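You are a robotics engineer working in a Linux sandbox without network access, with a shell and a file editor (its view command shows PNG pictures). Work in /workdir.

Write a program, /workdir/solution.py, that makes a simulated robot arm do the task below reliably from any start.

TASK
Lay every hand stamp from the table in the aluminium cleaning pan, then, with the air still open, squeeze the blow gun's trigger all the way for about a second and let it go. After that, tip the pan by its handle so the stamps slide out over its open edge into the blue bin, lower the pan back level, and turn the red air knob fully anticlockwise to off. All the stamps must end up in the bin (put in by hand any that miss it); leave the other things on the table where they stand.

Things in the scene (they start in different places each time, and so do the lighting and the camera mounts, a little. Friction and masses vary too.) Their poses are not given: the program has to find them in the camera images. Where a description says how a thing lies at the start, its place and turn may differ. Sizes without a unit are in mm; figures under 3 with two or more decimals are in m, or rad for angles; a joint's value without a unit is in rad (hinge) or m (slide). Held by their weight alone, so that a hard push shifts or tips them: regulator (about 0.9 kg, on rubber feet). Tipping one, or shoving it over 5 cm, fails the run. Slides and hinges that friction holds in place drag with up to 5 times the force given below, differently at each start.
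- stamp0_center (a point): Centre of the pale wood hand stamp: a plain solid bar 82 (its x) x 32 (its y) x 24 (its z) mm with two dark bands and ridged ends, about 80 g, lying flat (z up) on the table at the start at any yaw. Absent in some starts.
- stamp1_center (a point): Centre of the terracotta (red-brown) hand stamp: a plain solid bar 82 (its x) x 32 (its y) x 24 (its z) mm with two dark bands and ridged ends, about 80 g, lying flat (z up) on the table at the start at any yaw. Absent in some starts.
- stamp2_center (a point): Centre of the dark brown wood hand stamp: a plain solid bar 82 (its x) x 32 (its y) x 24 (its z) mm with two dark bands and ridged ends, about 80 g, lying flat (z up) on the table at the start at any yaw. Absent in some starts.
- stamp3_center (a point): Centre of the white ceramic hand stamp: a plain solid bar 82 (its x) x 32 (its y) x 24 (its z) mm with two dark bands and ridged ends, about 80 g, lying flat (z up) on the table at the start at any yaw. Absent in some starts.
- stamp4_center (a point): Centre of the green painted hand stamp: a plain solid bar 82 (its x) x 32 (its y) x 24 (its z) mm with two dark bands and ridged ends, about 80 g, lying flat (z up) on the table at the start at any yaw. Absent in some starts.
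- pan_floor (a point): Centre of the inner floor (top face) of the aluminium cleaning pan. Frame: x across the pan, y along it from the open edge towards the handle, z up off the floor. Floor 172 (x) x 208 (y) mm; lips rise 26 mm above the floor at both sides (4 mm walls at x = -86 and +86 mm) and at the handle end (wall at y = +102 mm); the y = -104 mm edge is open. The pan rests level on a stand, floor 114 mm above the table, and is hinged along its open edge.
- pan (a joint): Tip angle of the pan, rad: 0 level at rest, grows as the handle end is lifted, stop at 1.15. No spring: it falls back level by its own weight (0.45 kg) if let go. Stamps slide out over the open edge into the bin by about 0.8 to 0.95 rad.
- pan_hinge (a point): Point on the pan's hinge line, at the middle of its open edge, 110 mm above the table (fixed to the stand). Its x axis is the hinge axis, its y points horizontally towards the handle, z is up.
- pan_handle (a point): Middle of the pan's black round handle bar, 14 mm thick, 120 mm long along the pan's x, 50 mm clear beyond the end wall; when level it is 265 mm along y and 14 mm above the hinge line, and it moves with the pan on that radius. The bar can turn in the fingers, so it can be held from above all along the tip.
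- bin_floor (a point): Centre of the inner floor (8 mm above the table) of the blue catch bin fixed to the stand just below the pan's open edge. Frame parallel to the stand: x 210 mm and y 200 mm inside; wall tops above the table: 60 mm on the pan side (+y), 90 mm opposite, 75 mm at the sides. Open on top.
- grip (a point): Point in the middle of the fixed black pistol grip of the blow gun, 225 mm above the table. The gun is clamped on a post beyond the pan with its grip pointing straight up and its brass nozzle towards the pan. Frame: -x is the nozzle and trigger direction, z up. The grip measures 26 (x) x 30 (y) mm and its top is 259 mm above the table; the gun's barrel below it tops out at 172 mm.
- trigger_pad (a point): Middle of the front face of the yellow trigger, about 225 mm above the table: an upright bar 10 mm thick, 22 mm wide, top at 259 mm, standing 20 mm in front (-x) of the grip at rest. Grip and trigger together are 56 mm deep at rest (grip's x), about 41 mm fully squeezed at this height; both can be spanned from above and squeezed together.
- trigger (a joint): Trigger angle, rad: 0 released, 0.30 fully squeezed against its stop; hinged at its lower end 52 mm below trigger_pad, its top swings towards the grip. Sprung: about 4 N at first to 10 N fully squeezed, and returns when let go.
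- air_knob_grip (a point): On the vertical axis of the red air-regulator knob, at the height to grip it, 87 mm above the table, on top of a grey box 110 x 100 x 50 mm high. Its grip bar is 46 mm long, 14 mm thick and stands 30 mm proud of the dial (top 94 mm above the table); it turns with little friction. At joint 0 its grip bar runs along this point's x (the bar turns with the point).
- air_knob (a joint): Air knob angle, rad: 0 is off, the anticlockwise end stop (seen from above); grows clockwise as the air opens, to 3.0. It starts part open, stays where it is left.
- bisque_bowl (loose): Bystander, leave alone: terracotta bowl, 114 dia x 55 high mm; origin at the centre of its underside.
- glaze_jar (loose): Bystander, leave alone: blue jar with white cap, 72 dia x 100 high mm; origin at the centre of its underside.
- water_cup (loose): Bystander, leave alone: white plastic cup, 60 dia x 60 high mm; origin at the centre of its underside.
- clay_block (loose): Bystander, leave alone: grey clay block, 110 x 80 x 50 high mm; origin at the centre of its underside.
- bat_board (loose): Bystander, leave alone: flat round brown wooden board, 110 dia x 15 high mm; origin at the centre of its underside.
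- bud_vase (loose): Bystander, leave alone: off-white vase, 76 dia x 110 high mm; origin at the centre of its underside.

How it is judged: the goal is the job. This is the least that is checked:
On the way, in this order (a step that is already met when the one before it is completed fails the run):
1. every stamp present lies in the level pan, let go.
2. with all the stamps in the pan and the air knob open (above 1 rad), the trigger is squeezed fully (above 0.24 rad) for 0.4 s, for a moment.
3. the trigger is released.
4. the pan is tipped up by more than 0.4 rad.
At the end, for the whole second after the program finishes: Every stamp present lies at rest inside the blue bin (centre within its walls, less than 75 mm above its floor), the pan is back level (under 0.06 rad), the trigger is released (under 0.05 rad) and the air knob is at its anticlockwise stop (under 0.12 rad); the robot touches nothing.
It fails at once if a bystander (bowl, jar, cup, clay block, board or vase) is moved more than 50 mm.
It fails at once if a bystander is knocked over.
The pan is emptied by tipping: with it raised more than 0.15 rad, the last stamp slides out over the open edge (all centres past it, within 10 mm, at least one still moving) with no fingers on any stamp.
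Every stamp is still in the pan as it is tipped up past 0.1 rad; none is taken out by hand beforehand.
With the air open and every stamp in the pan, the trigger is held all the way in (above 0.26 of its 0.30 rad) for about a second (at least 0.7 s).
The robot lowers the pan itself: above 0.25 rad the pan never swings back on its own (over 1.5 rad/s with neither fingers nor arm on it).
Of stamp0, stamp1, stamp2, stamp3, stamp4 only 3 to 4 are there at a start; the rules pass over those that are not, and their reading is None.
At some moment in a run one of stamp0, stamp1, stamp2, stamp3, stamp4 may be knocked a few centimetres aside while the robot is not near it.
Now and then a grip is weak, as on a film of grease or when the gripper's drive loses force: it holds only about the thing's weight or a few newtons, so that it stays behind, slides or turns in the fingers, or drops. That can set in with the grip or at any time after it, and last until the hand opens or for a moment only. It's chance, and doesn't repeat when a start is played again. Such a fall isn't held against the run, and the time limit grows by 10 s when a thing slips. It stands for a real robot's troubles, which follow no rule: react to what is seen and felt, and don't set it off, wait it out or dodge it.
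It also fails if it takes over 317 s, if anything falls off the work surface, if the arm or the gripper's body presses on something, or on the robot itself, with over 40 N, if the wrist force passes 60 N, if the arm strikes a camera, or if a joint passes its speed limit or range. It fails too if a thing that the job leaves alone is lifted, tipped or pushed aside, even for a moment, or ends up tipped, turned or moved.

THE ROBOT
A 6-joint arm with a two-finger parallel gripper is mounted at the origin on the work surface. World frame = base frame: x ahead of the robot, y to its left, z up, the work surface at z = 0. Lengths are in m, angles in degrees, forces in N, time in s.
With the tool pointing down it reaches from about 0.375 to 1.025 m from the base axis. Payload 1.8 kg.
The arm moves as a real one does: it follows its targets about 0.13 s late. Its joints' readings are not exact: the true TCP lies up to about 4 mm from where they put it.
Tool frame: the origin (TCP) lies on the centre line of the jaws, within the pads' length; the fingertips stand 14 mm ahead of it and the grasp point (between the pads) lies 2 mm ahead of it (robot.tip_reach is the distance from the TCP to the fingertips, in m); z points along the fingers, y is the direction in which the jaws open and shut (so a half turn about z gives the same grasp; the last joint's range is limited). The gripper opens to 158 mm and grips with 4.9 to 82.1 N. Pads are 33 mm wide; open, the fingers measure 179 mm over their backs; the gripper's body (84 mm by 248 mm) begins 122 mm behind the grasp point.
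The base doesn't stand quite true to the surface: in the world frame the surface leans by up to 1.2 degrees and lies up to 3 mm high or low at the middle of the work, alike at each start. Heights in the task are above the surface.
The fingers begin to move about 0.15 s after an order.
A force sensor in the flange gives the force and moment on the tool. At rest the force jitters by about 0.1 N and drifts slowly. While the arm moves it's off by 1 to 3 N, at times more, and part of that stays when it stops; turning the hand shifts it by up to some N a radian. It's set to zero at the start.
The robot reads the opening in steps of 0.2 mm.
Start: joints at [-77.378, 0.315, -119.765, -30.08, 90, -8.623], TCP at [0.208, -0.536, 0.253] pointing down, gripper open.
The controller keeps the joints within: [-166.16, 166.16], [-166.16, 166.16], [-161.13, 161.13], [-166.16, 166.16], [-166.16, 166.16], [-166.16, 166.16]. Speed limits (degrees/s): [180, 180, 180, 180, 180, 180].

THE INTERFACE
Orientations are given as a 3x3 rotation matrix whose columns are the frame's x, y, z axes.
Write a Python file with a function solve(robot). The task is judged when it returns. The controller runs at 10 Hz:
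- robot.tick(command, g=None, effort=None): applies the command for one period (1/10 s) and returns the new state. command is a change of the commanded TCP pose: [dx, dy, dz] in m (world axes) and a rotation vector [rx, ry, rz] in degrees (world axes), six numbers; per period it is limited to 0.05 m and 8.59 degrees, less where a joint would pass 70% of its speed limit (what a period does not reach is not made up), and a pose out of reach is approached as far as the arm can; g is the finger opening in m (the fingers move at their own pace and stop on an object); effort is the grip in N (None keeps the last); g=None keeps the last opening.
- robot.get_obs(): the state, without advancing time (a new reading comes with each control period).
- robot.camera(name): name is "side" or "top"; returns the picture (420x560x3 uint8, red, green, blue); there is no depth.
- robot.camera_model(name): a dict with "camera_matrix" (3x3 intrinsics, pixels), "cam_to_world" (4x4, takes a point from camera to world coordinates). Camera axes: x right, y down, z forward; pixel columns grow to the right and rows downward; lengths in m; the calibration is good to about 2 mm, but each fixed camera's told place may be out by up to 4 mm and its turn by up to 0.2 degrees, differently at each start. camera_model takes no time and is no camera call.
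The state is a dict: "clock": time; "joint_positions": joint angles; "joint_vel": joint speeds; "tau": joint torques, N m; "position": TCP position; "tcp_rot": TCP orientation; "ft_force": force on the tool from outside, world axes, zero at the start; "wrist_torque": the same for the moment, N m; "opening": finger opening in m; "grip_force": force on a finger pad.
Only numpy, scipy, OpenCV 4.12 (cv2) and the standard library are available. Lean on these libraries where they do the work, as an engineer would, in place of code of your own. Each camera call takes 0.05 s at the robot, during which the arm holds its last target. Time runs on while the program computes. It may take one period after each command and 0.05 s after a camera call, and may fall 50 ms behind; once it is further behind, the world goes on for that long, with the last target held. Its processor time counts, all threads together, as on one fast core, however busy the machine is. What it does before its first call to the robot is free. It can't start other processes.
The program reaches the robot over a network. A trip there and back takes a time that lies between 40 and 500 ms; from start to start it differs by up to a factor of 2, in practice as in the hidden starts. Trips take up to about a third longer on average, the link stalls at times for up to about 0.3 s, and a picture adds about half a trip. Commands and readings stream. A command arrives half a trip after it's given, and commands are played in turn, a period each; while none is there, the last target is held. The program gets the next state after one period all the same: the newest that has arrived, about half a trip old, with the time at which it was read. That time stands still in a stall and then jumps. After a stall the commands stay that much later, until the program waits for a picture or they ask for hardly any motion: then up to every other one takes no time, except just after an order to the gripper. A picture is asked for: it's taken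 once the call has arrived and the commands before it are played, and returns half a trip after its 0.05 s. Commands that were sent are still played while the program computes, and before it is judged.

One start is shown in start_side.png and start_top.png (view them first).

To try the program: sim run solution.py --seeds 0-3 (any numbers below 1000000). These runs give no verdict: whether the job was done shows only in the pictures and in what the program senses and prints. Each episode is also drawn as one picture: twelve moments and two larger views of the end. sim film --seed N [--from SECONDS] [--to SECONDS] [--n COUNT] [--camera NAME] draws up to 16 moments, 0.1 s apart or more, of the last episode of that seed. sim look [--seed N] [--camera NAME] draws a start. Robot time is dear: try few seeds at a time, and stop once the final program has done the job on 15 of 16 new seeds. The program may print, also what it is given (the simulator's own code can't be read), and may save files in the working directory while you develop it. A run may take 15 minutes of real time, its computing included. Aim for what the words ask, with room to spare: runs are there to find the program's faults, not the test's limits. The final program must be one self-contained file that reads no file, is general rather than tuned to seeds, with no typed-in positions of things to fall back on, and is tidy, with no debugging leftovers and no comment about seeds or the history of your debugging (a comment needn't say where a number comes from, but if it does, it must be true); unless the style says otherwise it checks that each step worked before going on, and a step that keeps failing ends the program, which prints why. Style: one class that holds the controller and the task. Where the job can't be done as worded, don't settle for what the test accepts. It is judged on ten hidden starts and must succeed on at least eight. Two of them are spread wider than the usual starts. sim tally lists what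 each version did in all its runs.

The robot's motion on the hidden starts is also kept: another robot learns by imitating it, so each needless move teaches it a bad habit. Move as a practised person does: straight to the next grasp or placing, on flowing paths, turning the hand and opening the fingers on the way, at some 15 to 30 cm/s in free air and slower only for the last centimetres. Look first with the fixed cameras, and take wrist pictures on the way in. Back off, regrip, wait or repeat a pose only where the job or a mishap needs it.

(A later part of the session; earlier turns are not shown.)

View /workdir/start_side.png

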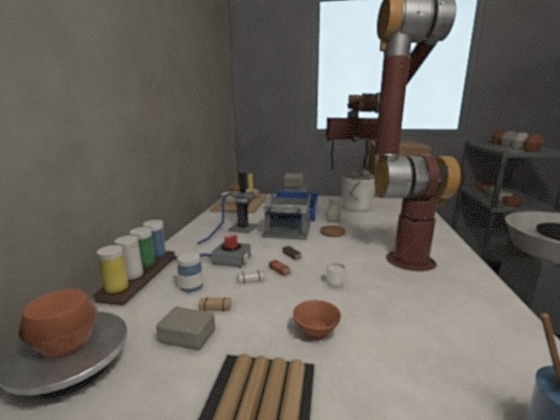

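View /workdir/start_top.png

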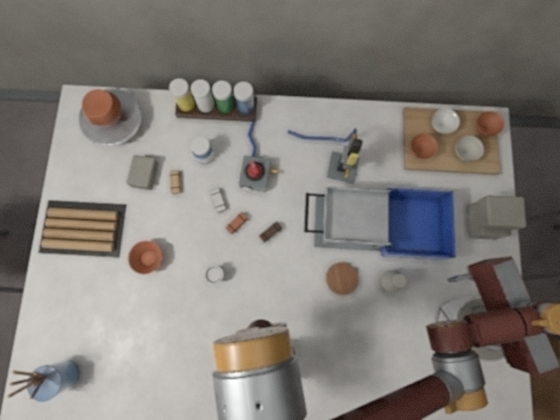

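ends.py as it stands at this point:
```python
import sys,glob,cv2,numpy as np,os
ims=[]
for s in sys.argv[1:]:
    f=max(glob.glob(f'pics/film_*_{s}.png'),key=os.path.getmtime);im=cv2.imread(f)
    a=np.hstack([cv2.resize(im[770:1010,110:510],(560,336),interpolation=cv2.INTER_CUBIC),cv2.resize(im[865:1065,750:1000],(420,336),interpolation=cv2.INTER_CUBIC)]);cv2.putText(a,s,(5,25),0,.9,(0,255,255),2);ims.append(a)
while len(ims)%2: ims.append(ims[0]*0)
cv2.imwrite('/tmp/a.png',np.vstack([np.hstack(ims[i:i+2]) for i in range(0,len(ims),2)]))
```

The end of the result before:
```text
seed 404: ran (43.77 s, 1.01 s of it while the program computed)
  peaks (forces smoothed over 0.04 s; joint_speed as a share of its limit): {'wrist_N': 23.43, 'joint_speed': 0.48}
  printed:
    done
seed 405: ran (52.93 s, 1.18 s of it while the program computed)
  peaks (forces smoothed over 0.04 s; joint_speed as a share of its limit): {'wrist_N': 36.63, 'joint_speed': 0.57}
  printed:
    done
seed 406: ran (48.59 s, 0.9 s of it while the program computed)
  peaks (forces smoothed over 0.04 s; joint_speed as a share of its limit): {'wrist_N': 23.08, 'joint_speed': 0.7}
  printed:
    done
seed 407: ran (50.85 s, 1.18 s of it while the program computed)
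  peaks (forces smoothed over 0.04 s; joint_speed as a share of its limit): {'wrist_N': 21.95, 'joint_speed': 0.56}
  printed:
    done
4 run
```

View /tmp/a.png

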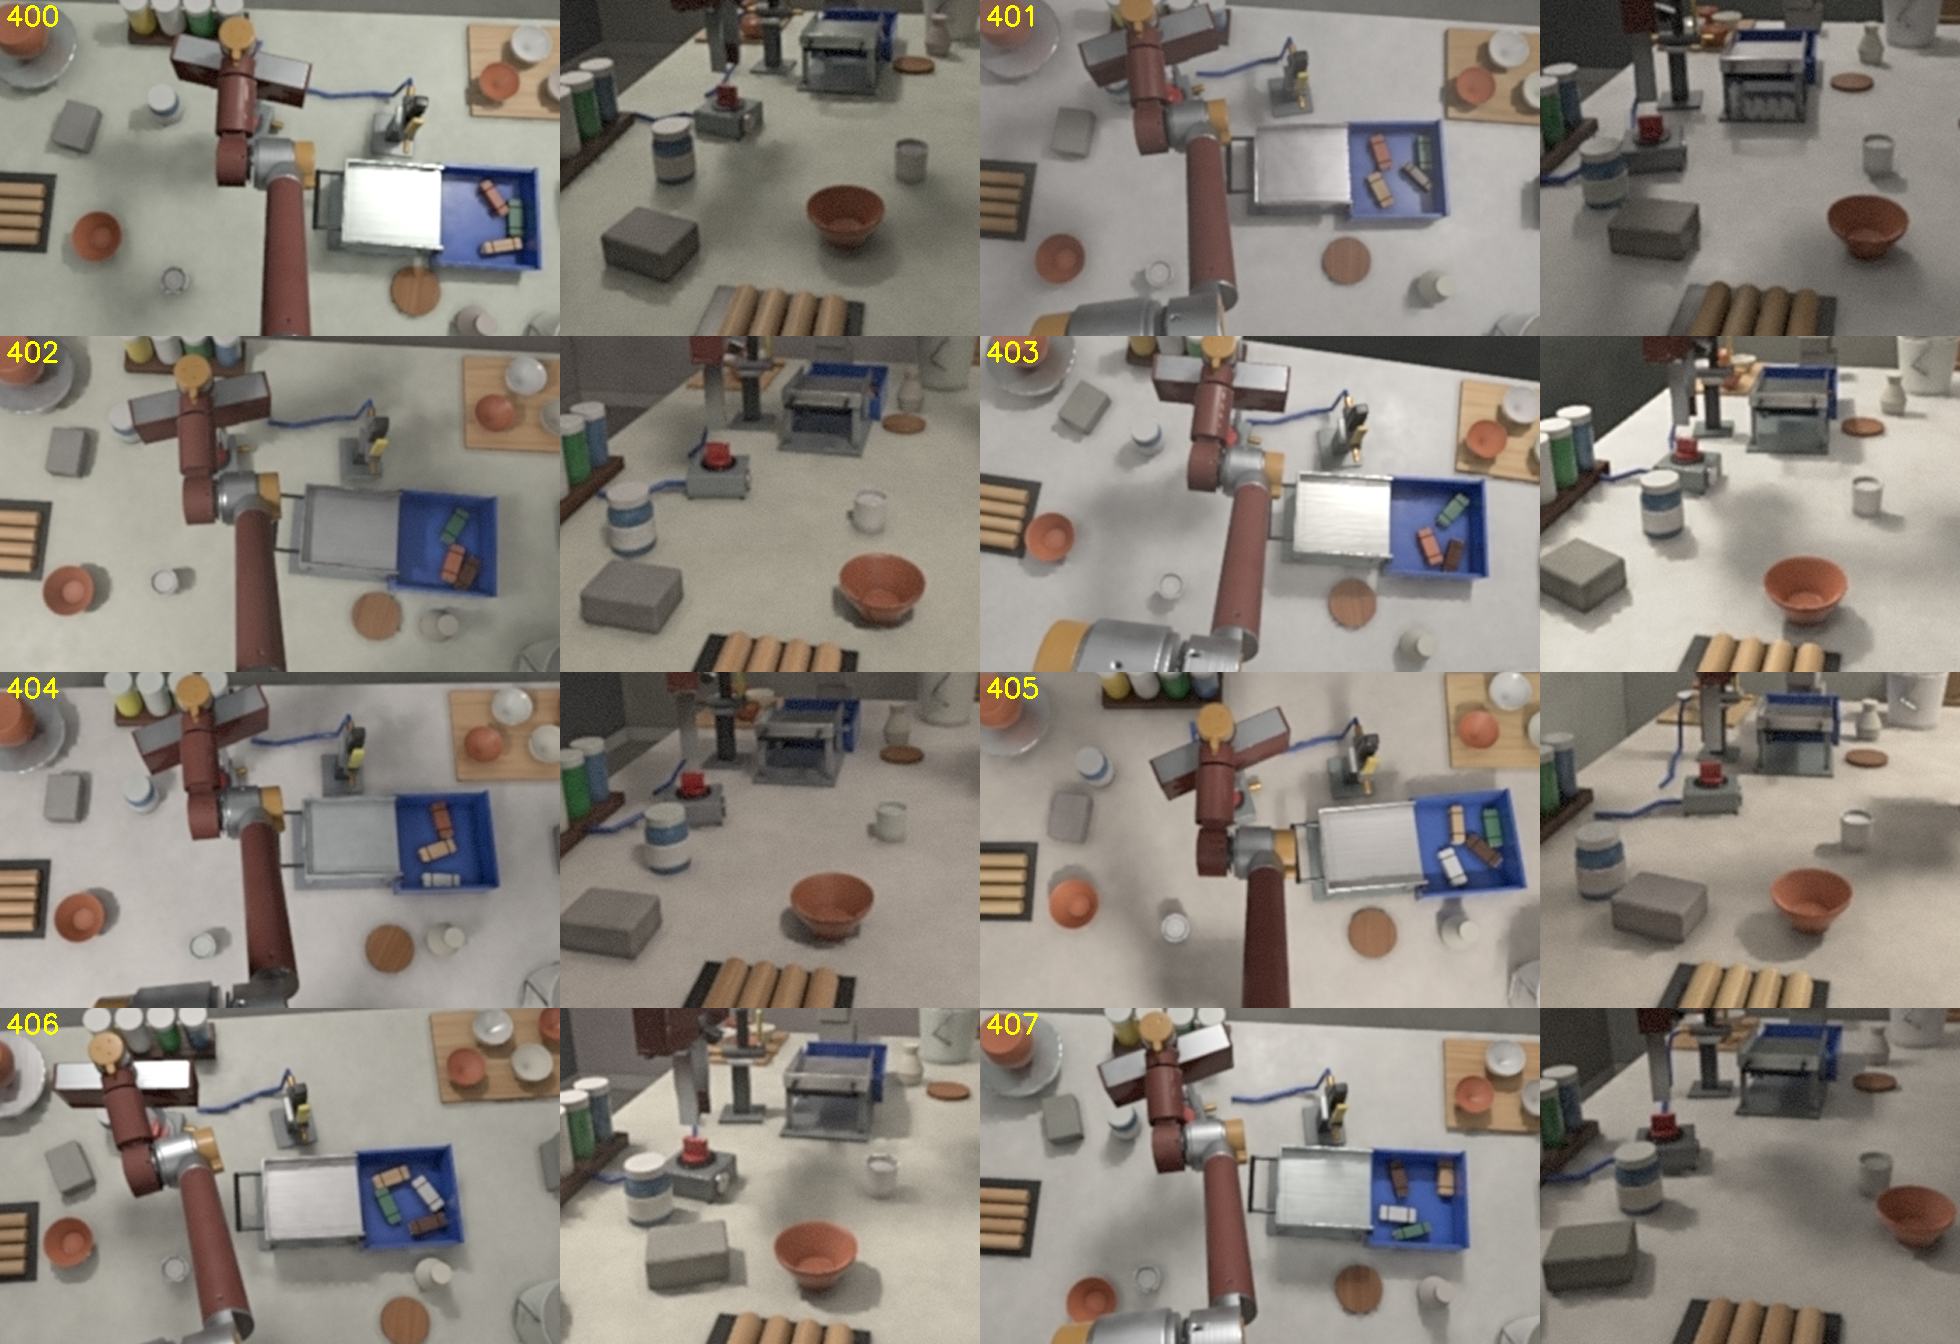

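```bash
cd /workdir && sim run solution.py --seeds 408-411 | grep -v drawn
```

```text
seed 408: ran (43.23 s, 0.7 s of it while the program computed)
  peaks (forces smoothed over 0.04 s; joint_speed as a share of its limit): {'wrist_N': 31.16, 'joint_speed': 0.47}
  printed:
    done
seed 409: ran (55.31 s, 0.75 s of it while the program computed)
  peaks (forces smoothed over 0.04 s; joint_speed as a share of its limit): {'wrist_N': 16.18, 'joint_speed': 0.48}
  printed:
    done
seed 410: ran (52.87 s, 1.19 s of it while the program computed)
  peaks (forces smoothed over 0.04 s; joint_speed as a share of its limit): {'wrist_N': 17.23, 'joint_speed': 0.47}
  printed:
    done
seed 411: ran (67.59 s, 1.41 s of it while the program computed)
  peaks (forces smoothed over 0.04 s; joint_speed as a share of its limit): {'wrist_N': 17.18, 'joint_speed': 0.48}
  printed:
    mishap with the pale wood stamp: looking again
    mishap with the terracotta stamp: looking again
    done
4 run
```

```bash
cd /workdir && sim run solution.py --seeds 412-415 | grep -v drawn; python3 ends.py $(seq 408 415); sim tally; sim film --seed 411 --from 0 --to 45 --n 16 --camera side
```

View /tmp/a.png

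```text
seed 412: ran (59.3 s, 1.12 s of it while the program computed)
  peaks (forces smoothed over 0.04 s; joint_speed as a share of its limit): {'wrist_N': 20.47, 'joint_speed': 0.51}
  printed:
    mishap with the green stamp: looking again
    mishap with the white stamp: looking again
    done
seed 413: ran (45.87 s, 1.36 s of it while the program computed)
  peaks (forces smoothed over 0.04 s; joint_speed as a share of its limit): {'wrist_N': 14.37, 'joint_speed': 0.46}
  printed:
    done
seed 414: ran (52.35 s, 1.15 s of it while the program computed)
  peaks (forces smoothed over 0.04 s; joint_speed as a share of its limit): {'wrist_N': 22.82, 'joint_speed': 0.49}
  printed:
    giving up: the terracotta stamp has left the pan but is to be seen nowhere
seed 415: ran (52.17 s, 1.18 s of it while the program computed)
  peaks (forces smoothed over 0.04 s; joint_speed as a share of its limit): {'wrist_N': 19.24, 'joint_speed': 0.47}
  printed:
    done
4 run
versions 1-4: 34 runs
version 5, trial.py: 1 runs, on seeds 0; peak wrist force 12 N, highest fall 52 mm, largest shift of a thing to be left alone 0 mm
version 6, trial.py: 3 runs, on seeds 6-7,15; peak wrist force 27 N, highest fall 77 mm, largest shift of a thing to be left alone 0 mm
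version 7, trial.py: 5 runs, on seeds 2-6; peak wrist force 56 N, highest fall 78 mm, largest shift of a thing to be left alone 0 mm
version 8, inj.py: 1 runs, on seeds 8; peak wrist force 0 N, highest fall 0 mm, largest shift of a thing to be left alone 0 mm
version 9, inj.py: 1 runs, on seeds 8; peak wrist force 15 N, highest fall 79 mm, largest shift of a thing to be left alone 0 mm
version 10, inj.py: 1 runs, on seeds 8; peak wrist force 16 N, highest fall 79 mm, largest shift of a thing to be left alone 0 mm
version 11, trial.py: 2 runs, on seeds 9,14; peak wrist force 26 N, highest fall 61 mm, largest shift of a thing to be left alone 0 mm
version 12, solution.py: 8 runs, on seeds 100-107; peak wrist force 60 N, highest fall 70 mm, largest shift of a thing to be left alone 16 mm
version 13, cap.py: 83 runs, on seeds 105-107,200-239,300-339; peak wrist force 0 N, highest fall 0 mm, largest shift of a thing to be left alone 0 mm
version 14, trial.py: 3 runs, on seeds 105-107; peak wrist force 24 N, highest fall 77 mm, largest shift of a thing to be left alone 0 mm
version 15, trial.py: 2 runs, on seeds 313,330; peak wrist force 41 N, highest fall 60 mm, largest shift of a thing to be left alone 0 mm
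version 16, solution.py as it stands: 16 runs, on seeds 400-415; peak wrist force 37 N, highest fall 76 mm, largest shift of a thing to be left alone 0 mm
picture: /workdir/pics/part_5_411.png
```

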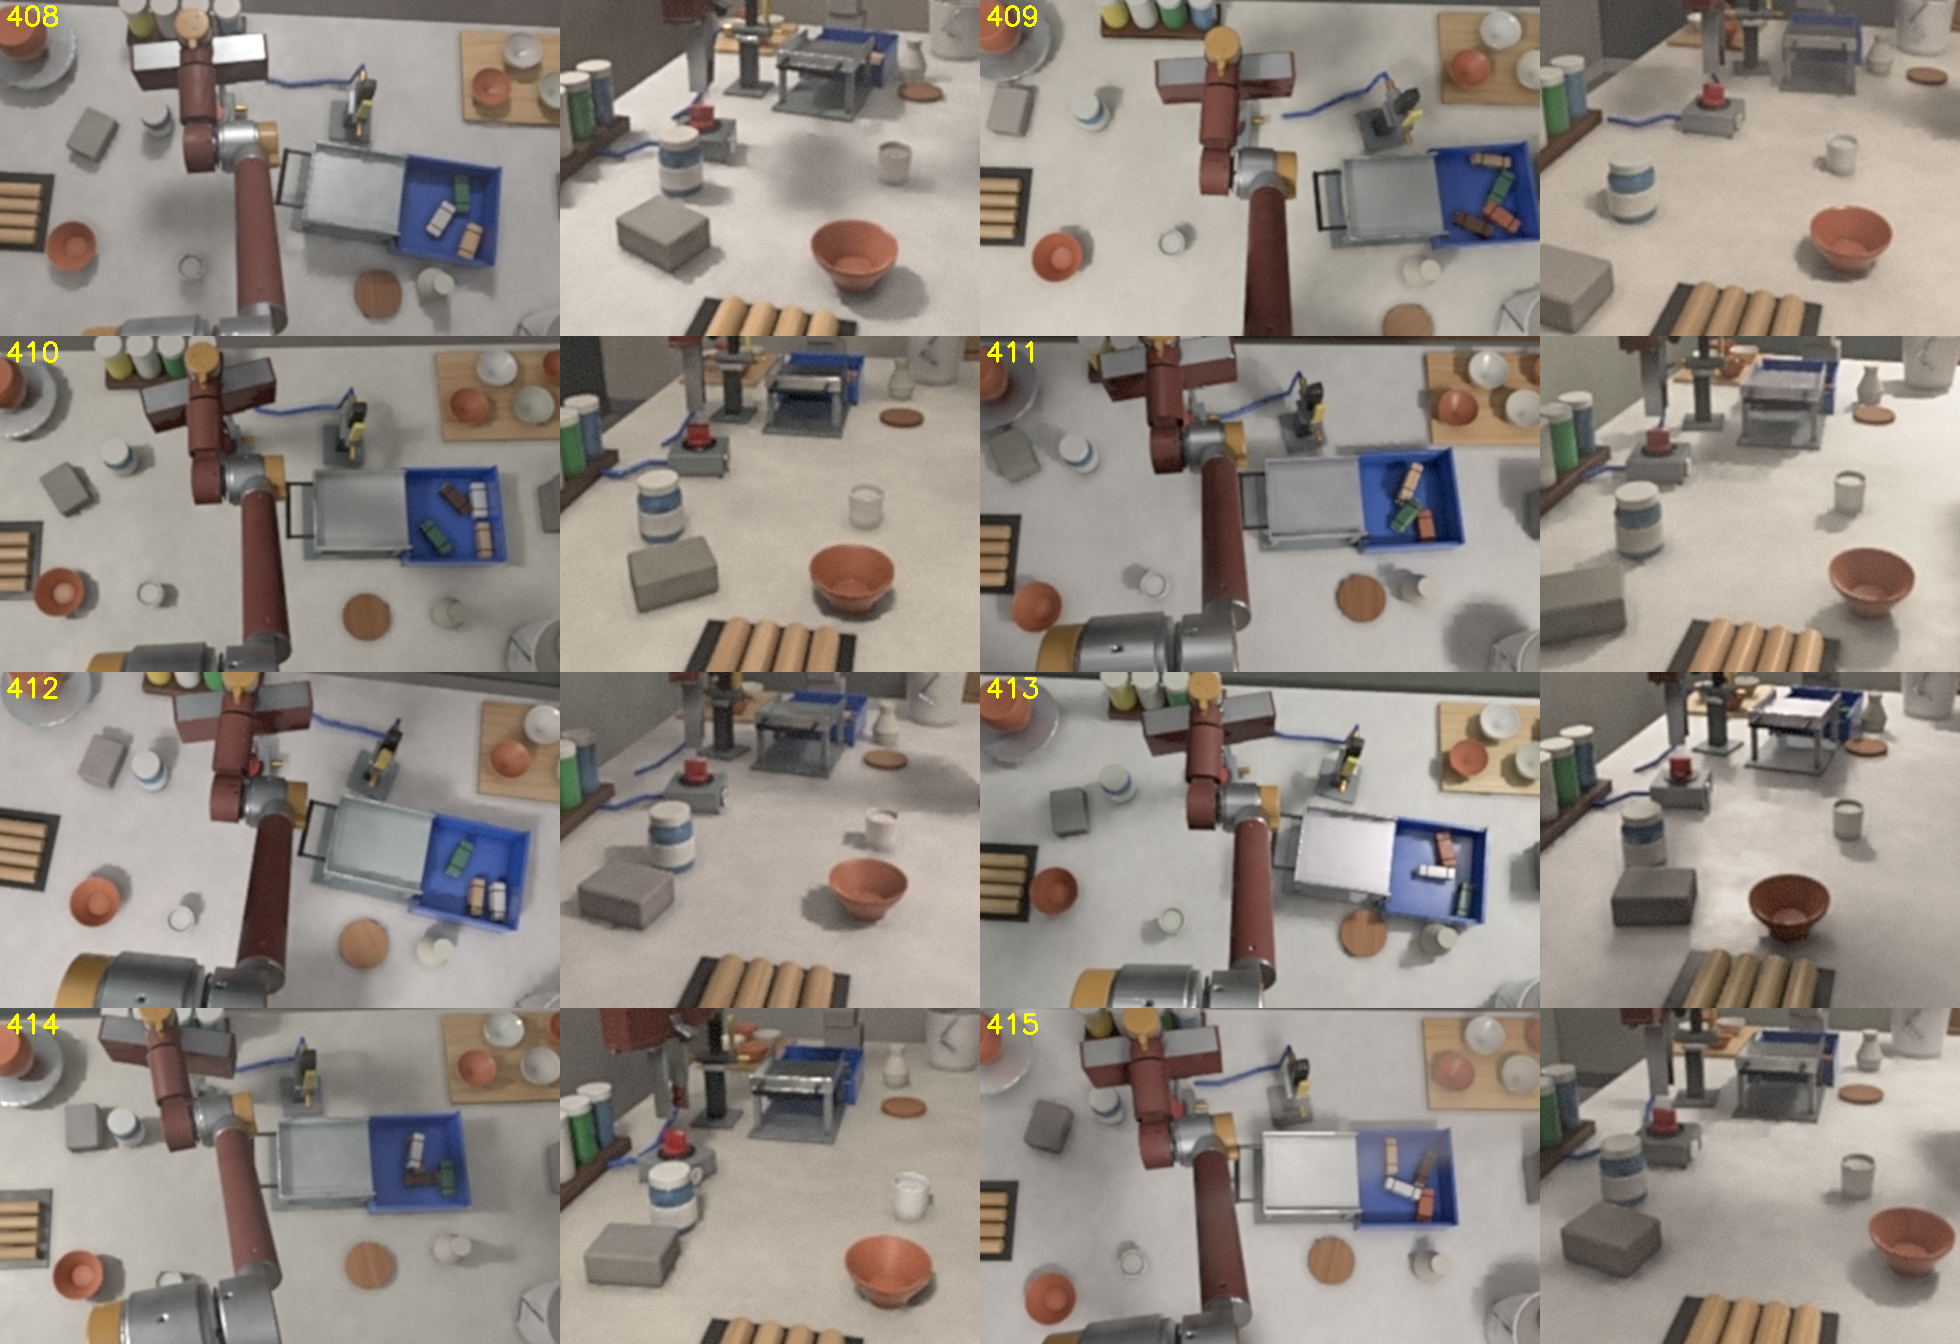

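```bash
cd /workdir && sim film --seed 414 --from 37.5 --to 45 --n 16 --camera top; sim film --seed 412 --from 7 --to 33 --n 16 --camera side; ls -t pics | head -4
```

```text
picture: /workdir/pics/part_6_414.png
picture: /workdir/pics/part_7_412.png
part_7_412.png
part_6_414.png
part_5_411.png
film_160_415.png
```

View /workdir/pics/part_6_414.png

View /workdir/pics/part_5_411.png

View /workdir/pics/part_7_412.png

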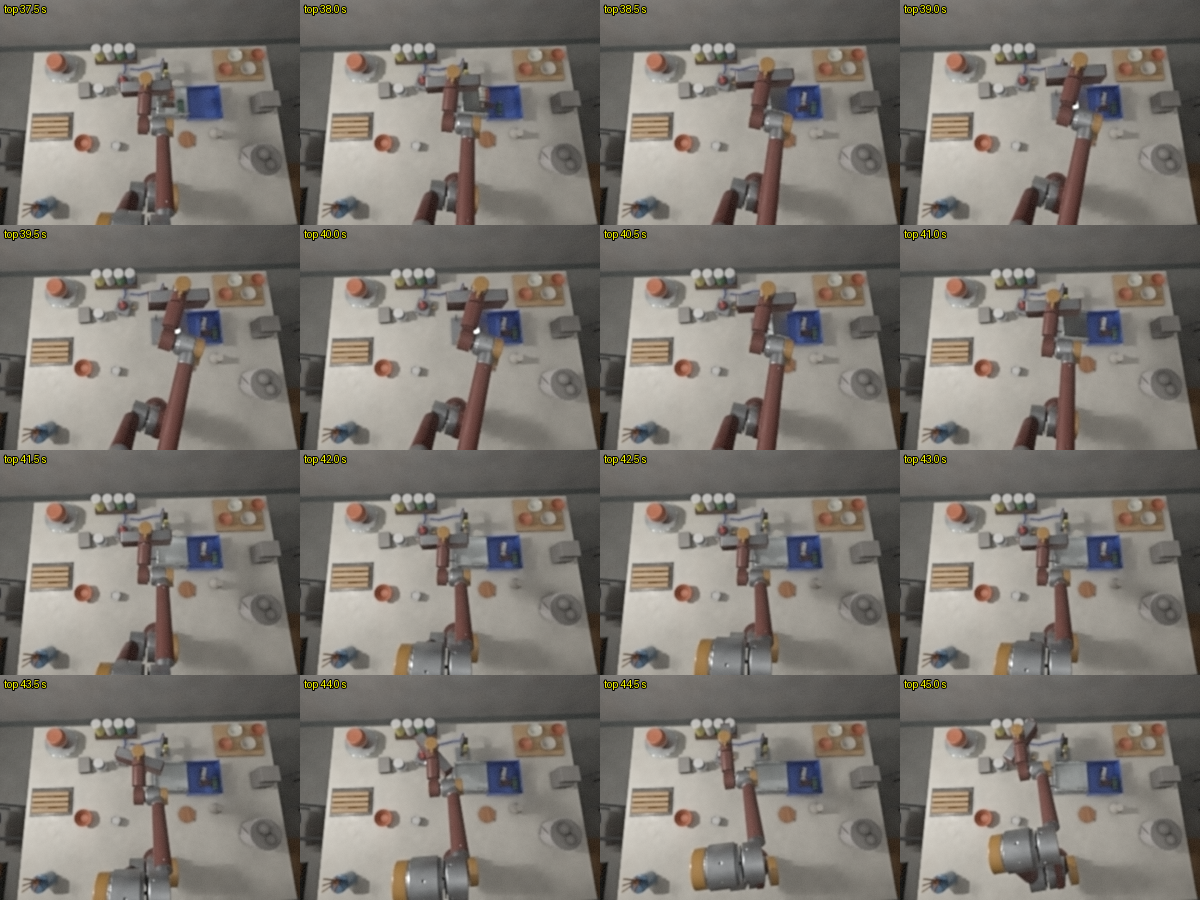

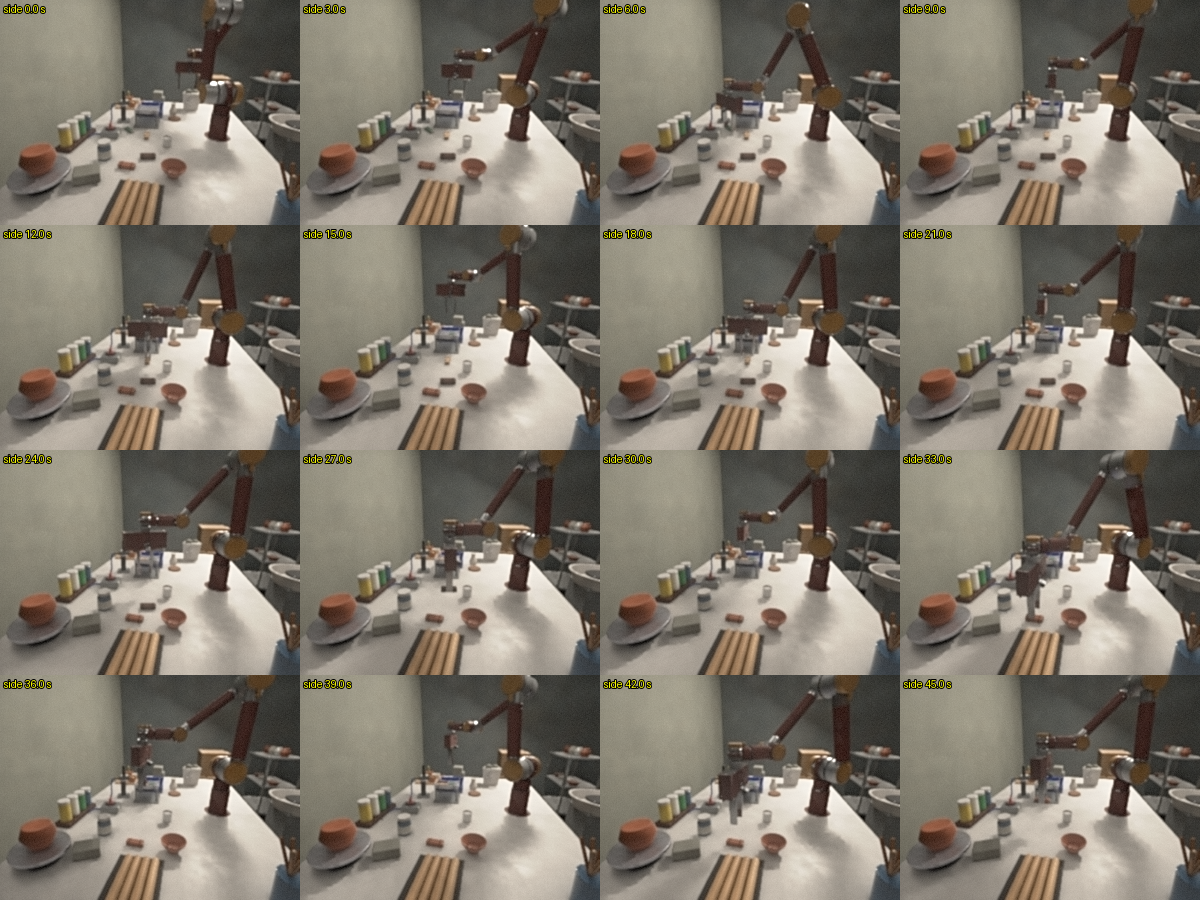

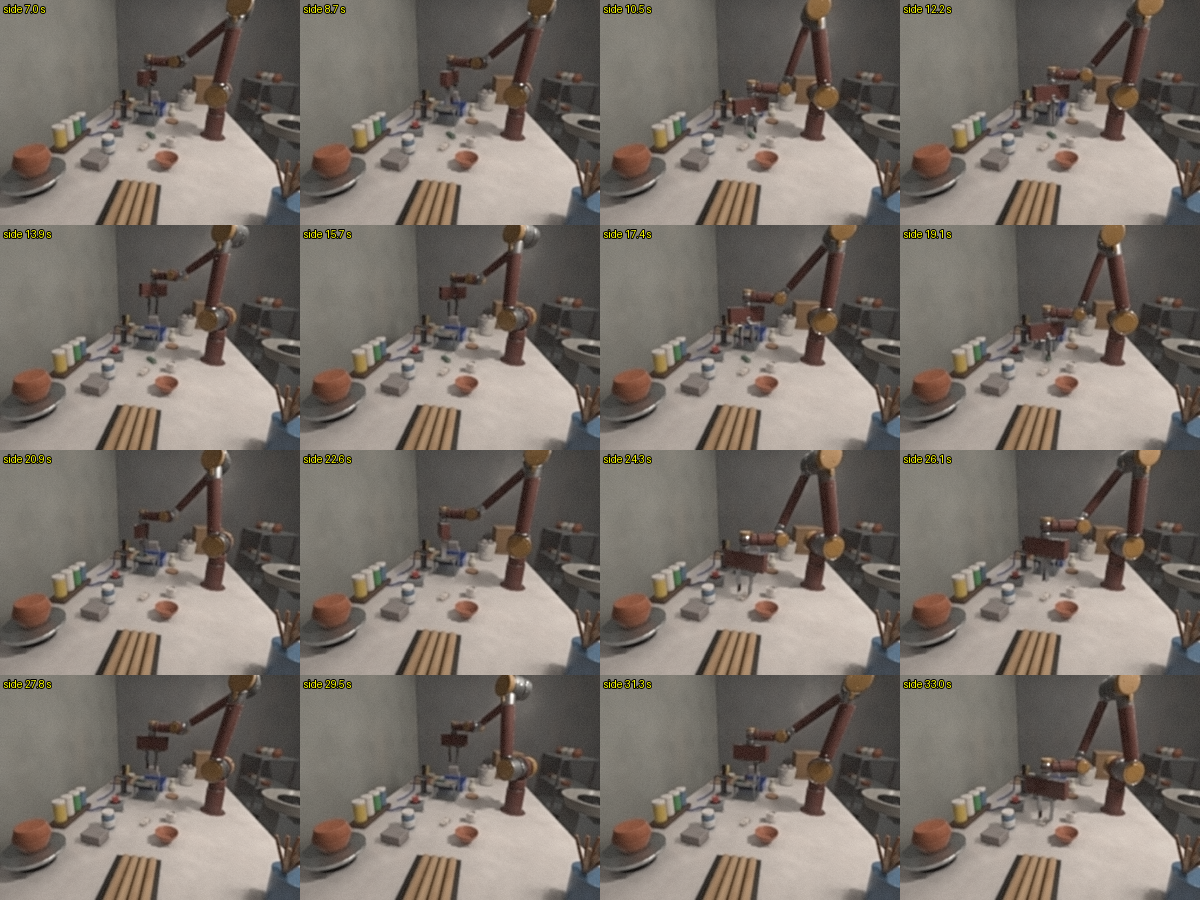

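```bash
cd /workdir && sim film --seed 414 --from 37.9 --to 38.2 --n 4 --camera top; sim film --seed 414 --from 38.3 --to 38.6 --n 4 --camera top; sim film --seed 411 --from 51 --to 58 --n 16 --camera top; python3 - <<'E'
import cv2,numpy as np,glob,os
f=sorted(glob.glob('pics/part_*_414.png'),key=os.path.getmtime)[-2:];o=[]
for x in f:
    im=cv2.imread(x);o.append(np.hstack([cv2.resize(im[r*450+150:r*450+270,c*600+330:c*600+460],None,fx=3.6,fy=3.6,interpolation=cv2.INTER_CUBIC) for r in(0,1) for c in(0,1)]))
cv2.imwrite('/tmp/a.png',np.vstack(o))
E
```

View /tmp/a.png

View /workdir/pics/part_10_411.png

```text
picture: /workdir/pics/part_8_414.png
picture: /workdir/pics/part_9_414.png
picture: /workdir/pics/part_10_411.png
```

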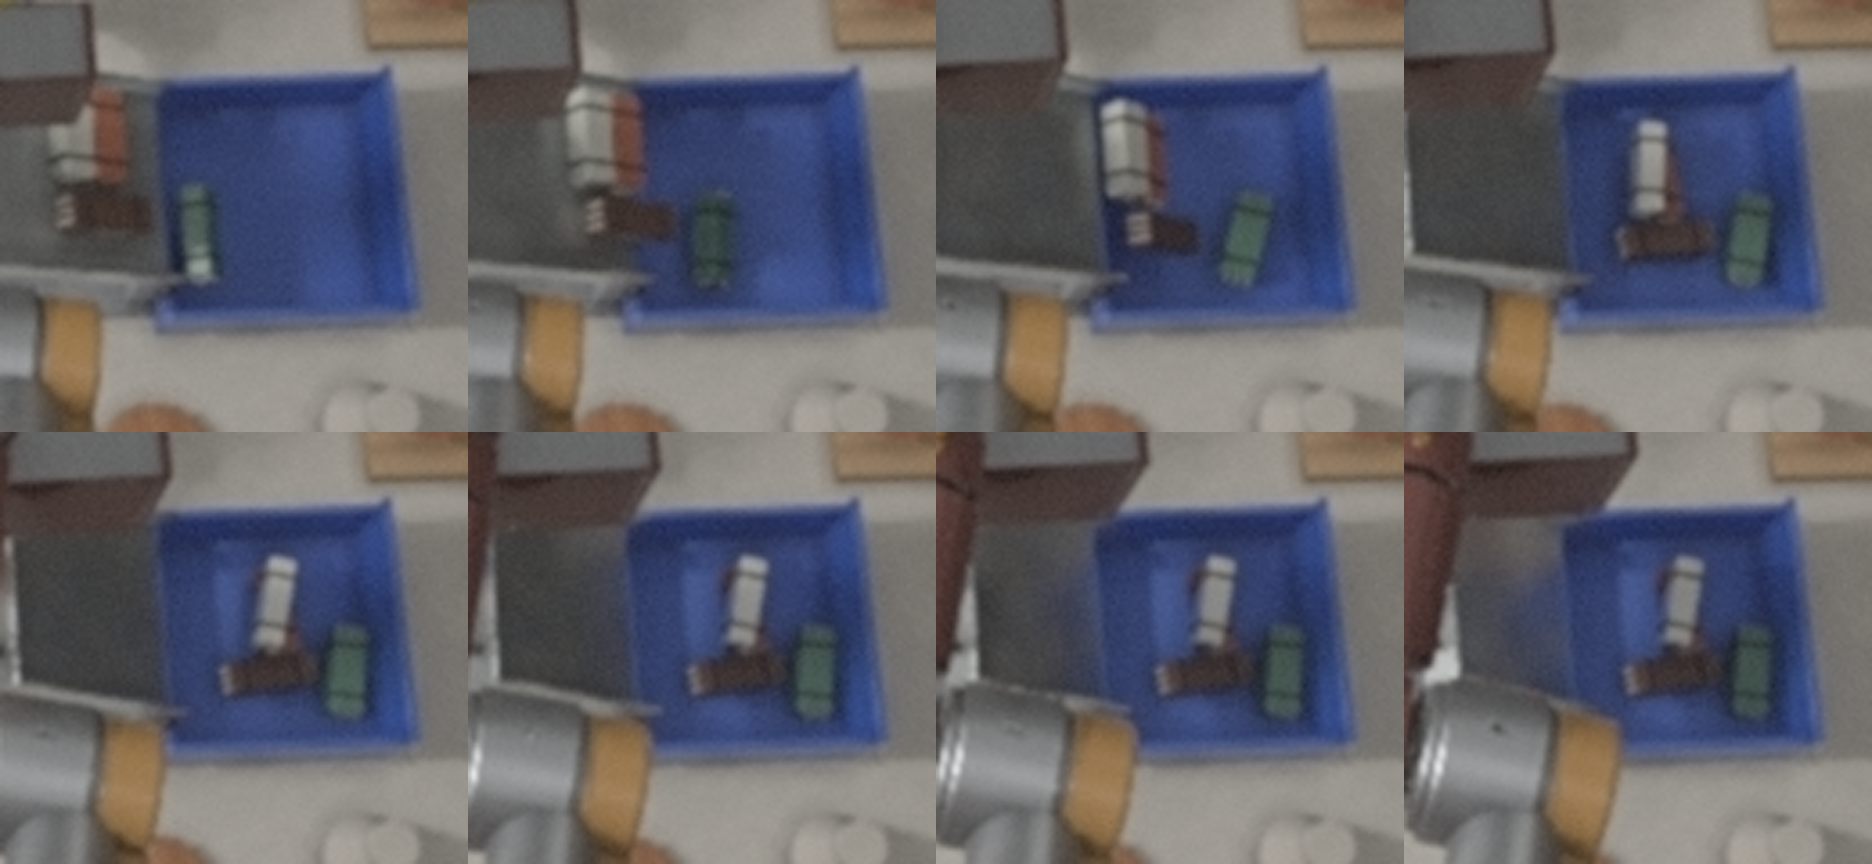

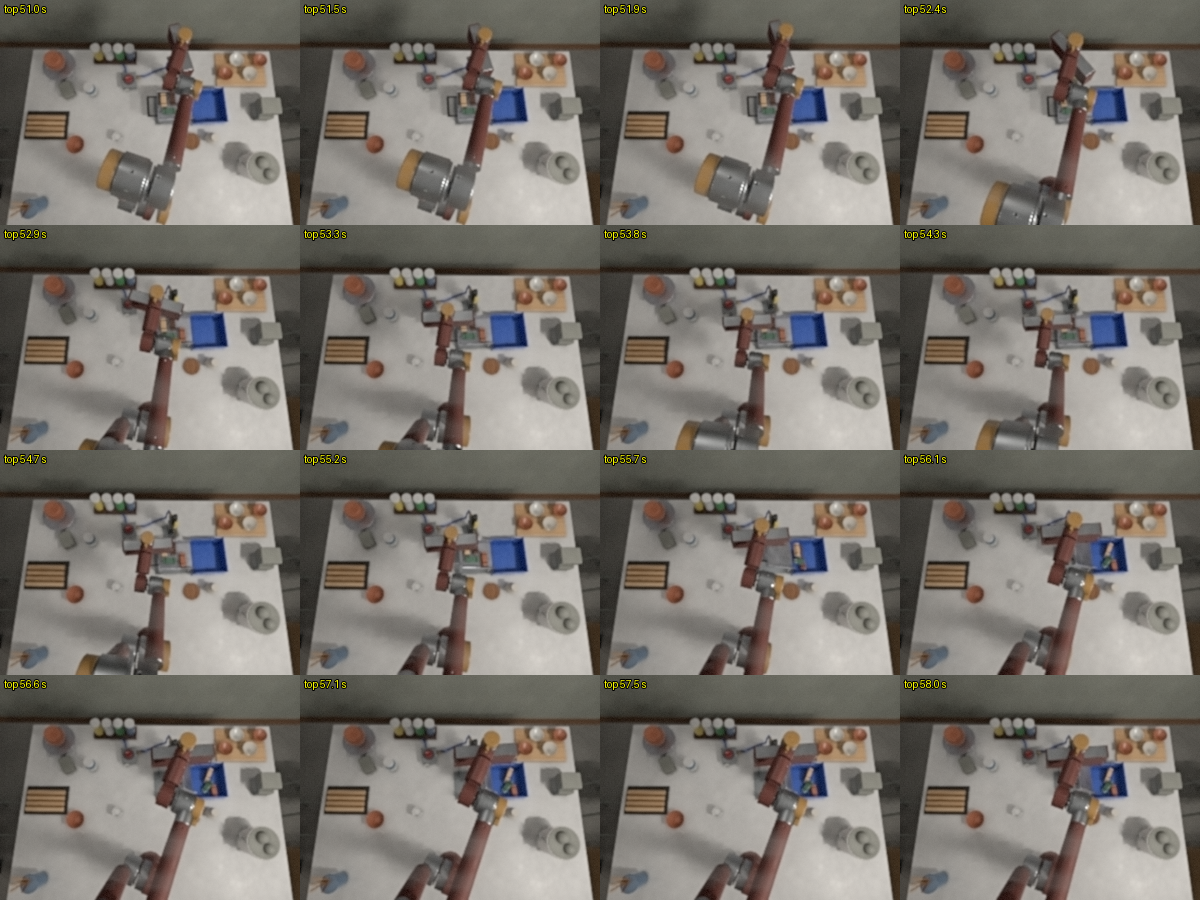

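```bash
cd /workdir && sim film --seed 411 --from 55.5 --to 55.8 --n 4 --camera top; sim film --seed 411 --from 55.9 --to 56.2 --n 4 --camera top; python3 - <<'E'
import cv2,numpy as np,glob,os
f=sorted(glob.glob('pics/part_*_411.png'),key=os.path.getmtime)[-2:];o=[]
for x in f:
    im=cv2.imread(x);o.append(np.hstack([cv2.resize(im[r*450+150:r*450+270,c*600+330:c*600+460],None,fx=3.6,fy=3.6,interpolation=cv2.INTER_CUBIC) for r in(0,1) for c in(0,1)]))
cv2.imwrite('/tmp/a.png',np.vstack(o))
E
sim film --seed 411 --from 10.5 --to 14 --n 4 --camera side;sim film --seed 411 --from 31 --to 35 --n 4 --camera side; sim film --seed 412 --from 9.5 --to 12 --n 4 --camera side;sim film --seed 412 --from 23.3 --to 25.8 --n 4 --camera side; python3 - <<'E'
import cv2,numpy as np,glob,os
f=sorted(glob.glob('pics/part_*.png'),key=os.path.getmtime)[-4:];o=[]
for x in f:
    im=cv2.imread(x);o.append(np.hstack([cv2.resize(im[r*450+220:r*450+350,c*600+220:c*600+380],None,fx=2.9,fy=2.9,interpolation=cv2.INTER_CUBIC) for r in(0,1) for c in(0,1)]))
cv2.imwrite('/tmp/b.png',np.vstack(o))
E
```

View /tmp/a.png

View /tmp/b.png

```text
picture: /workdir/pics/part_11_411.png
picture: /workdir/pics/part_12_411.png
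picture: /workdir/pics/part_13_411.png
picture: /workdir/pics/part_14_411.png
picture: /workdir/pics/part_15_412.png
picture: /workdir/pics/part_16_412.png
```

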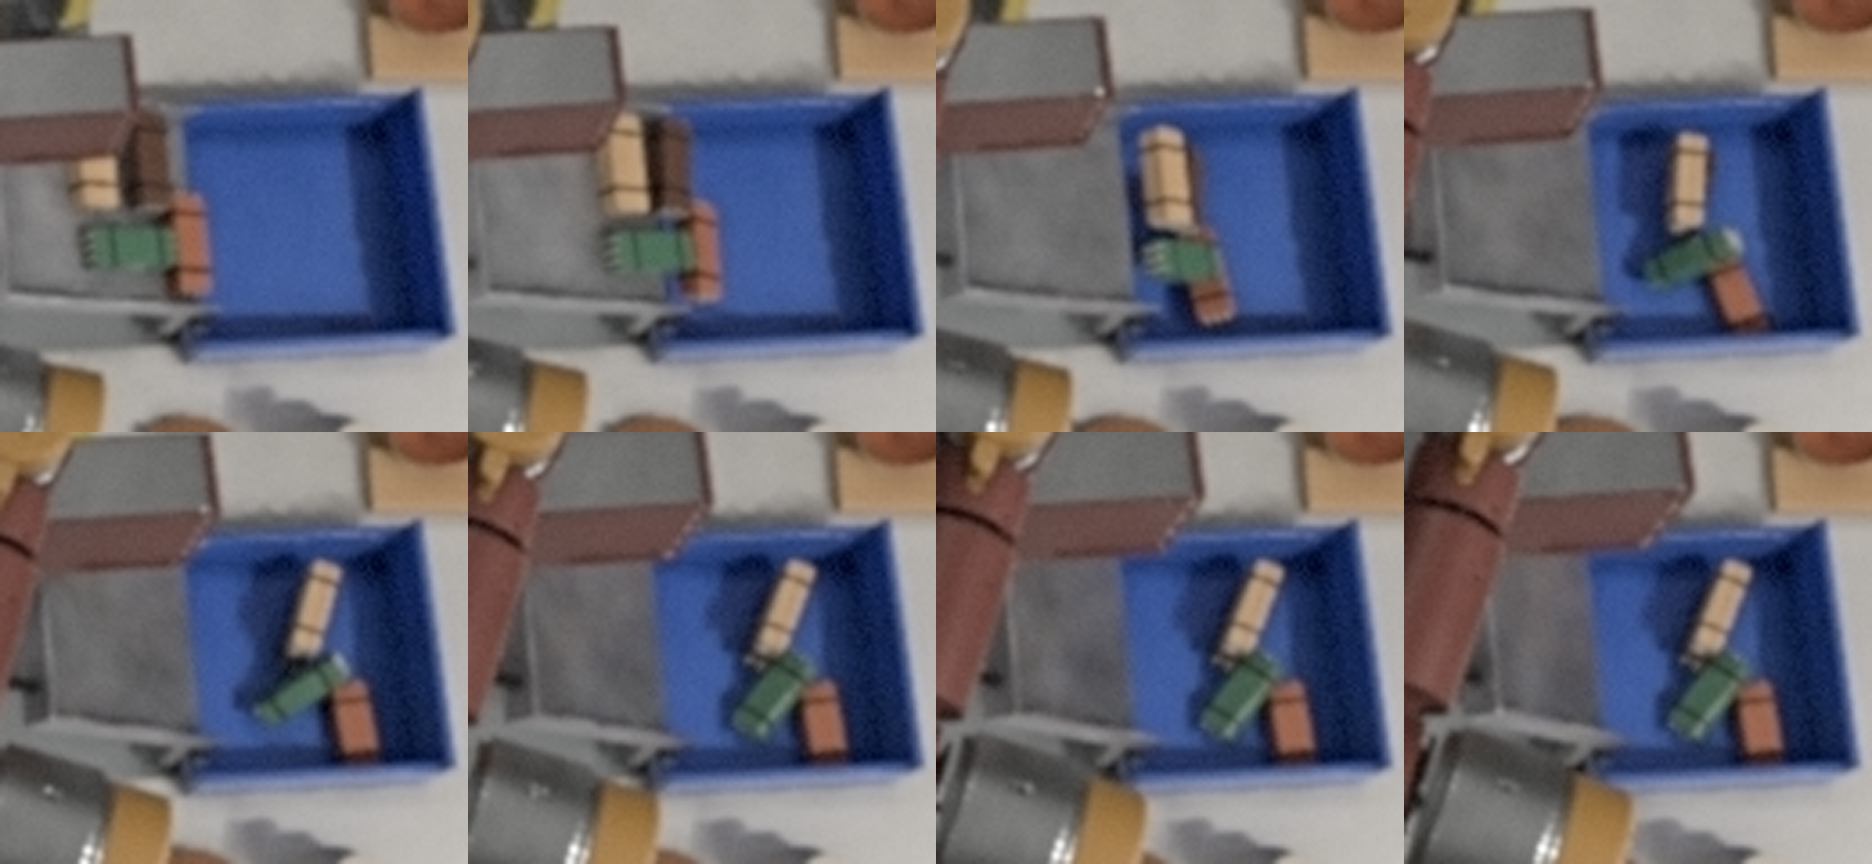

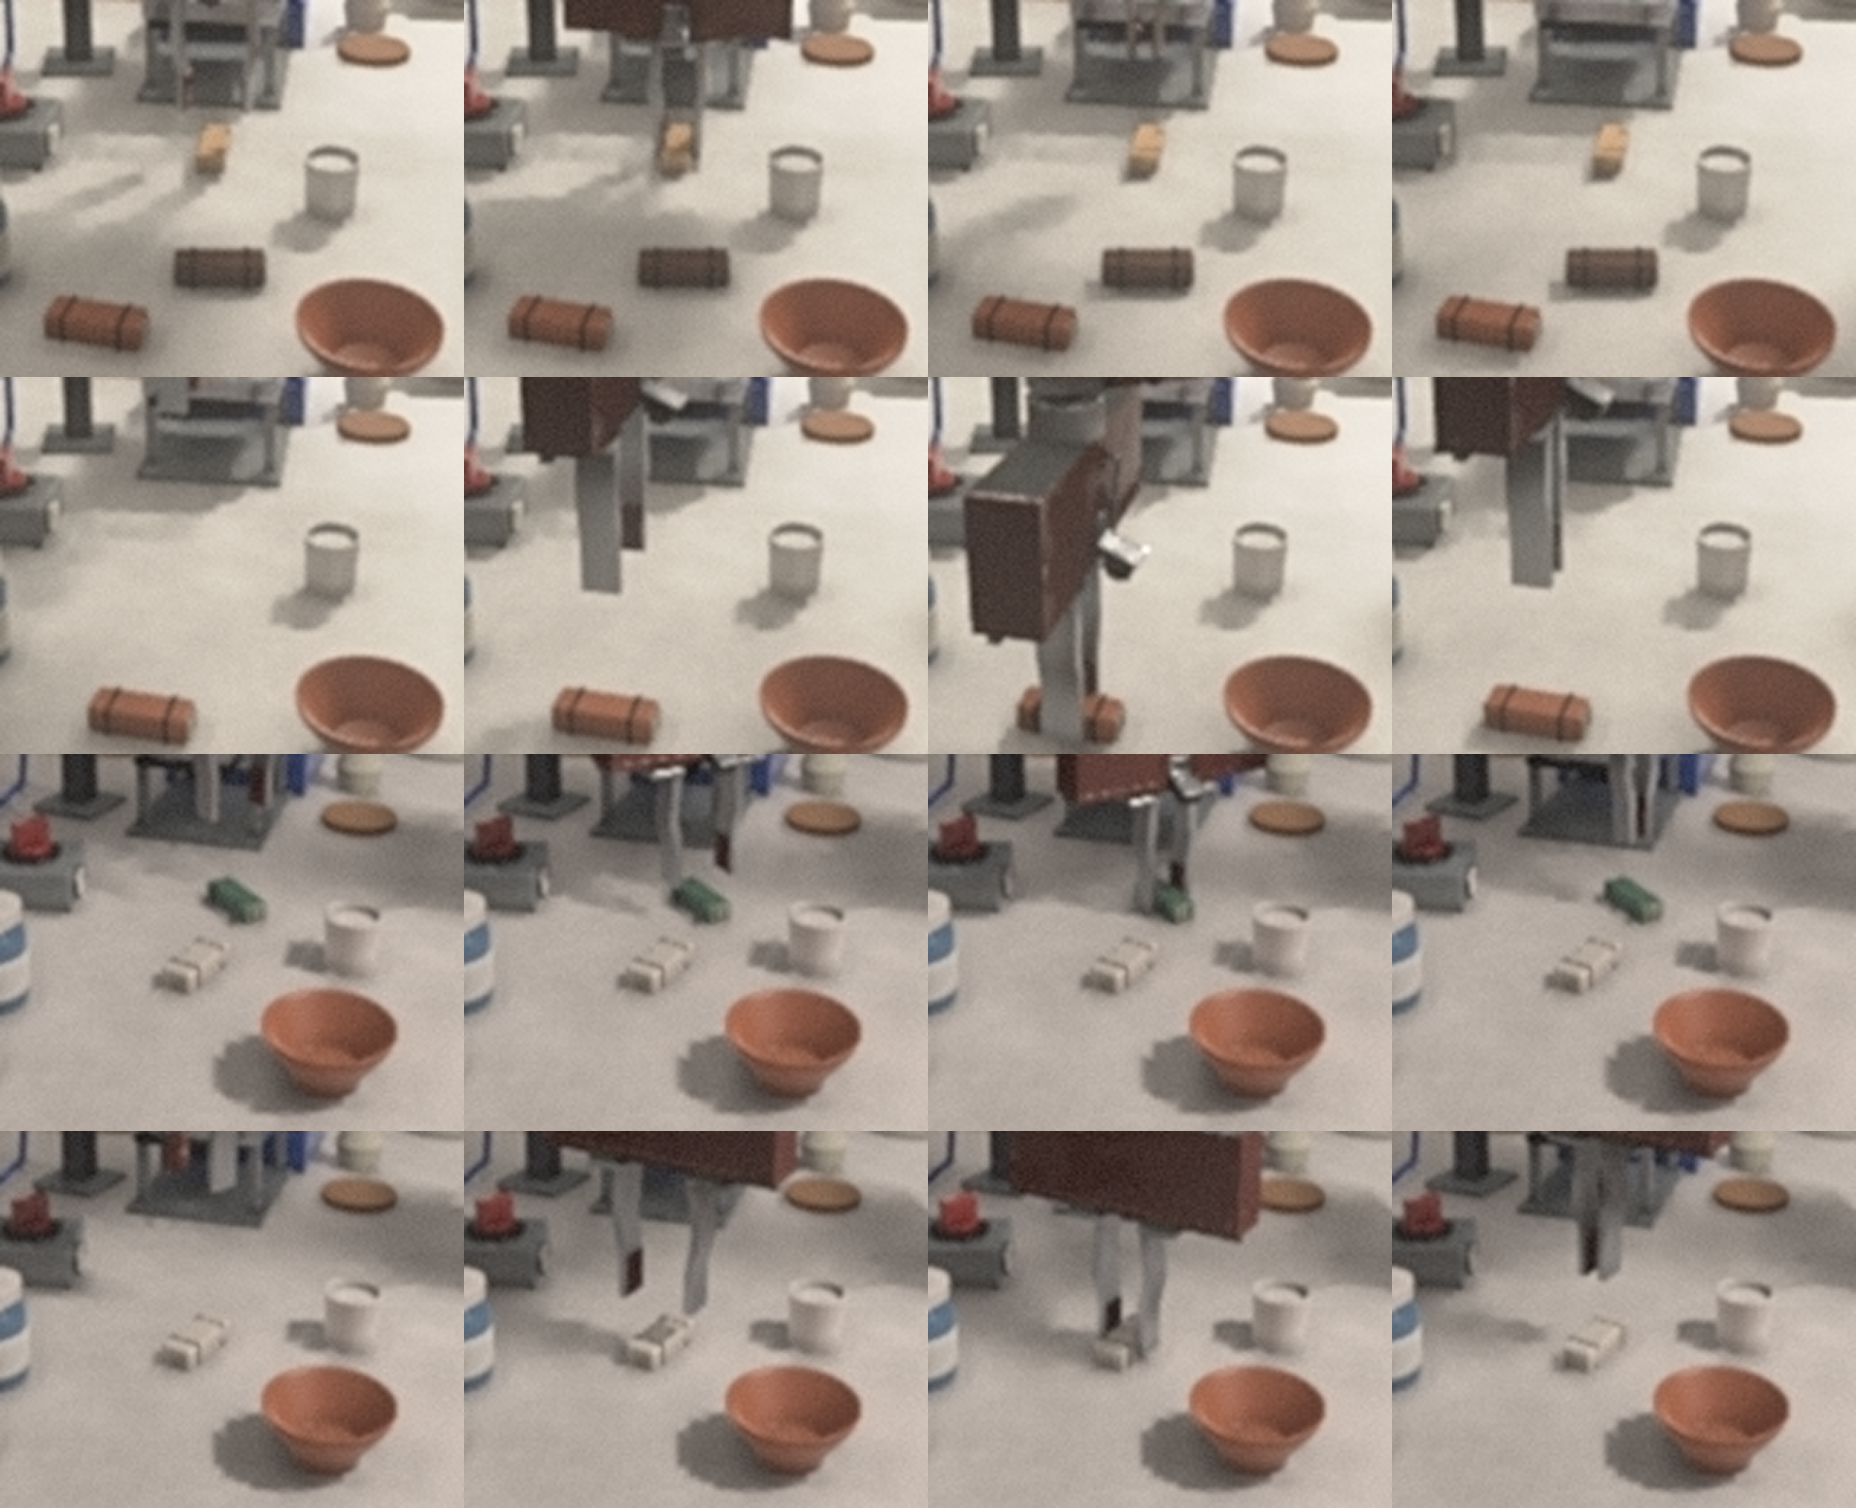

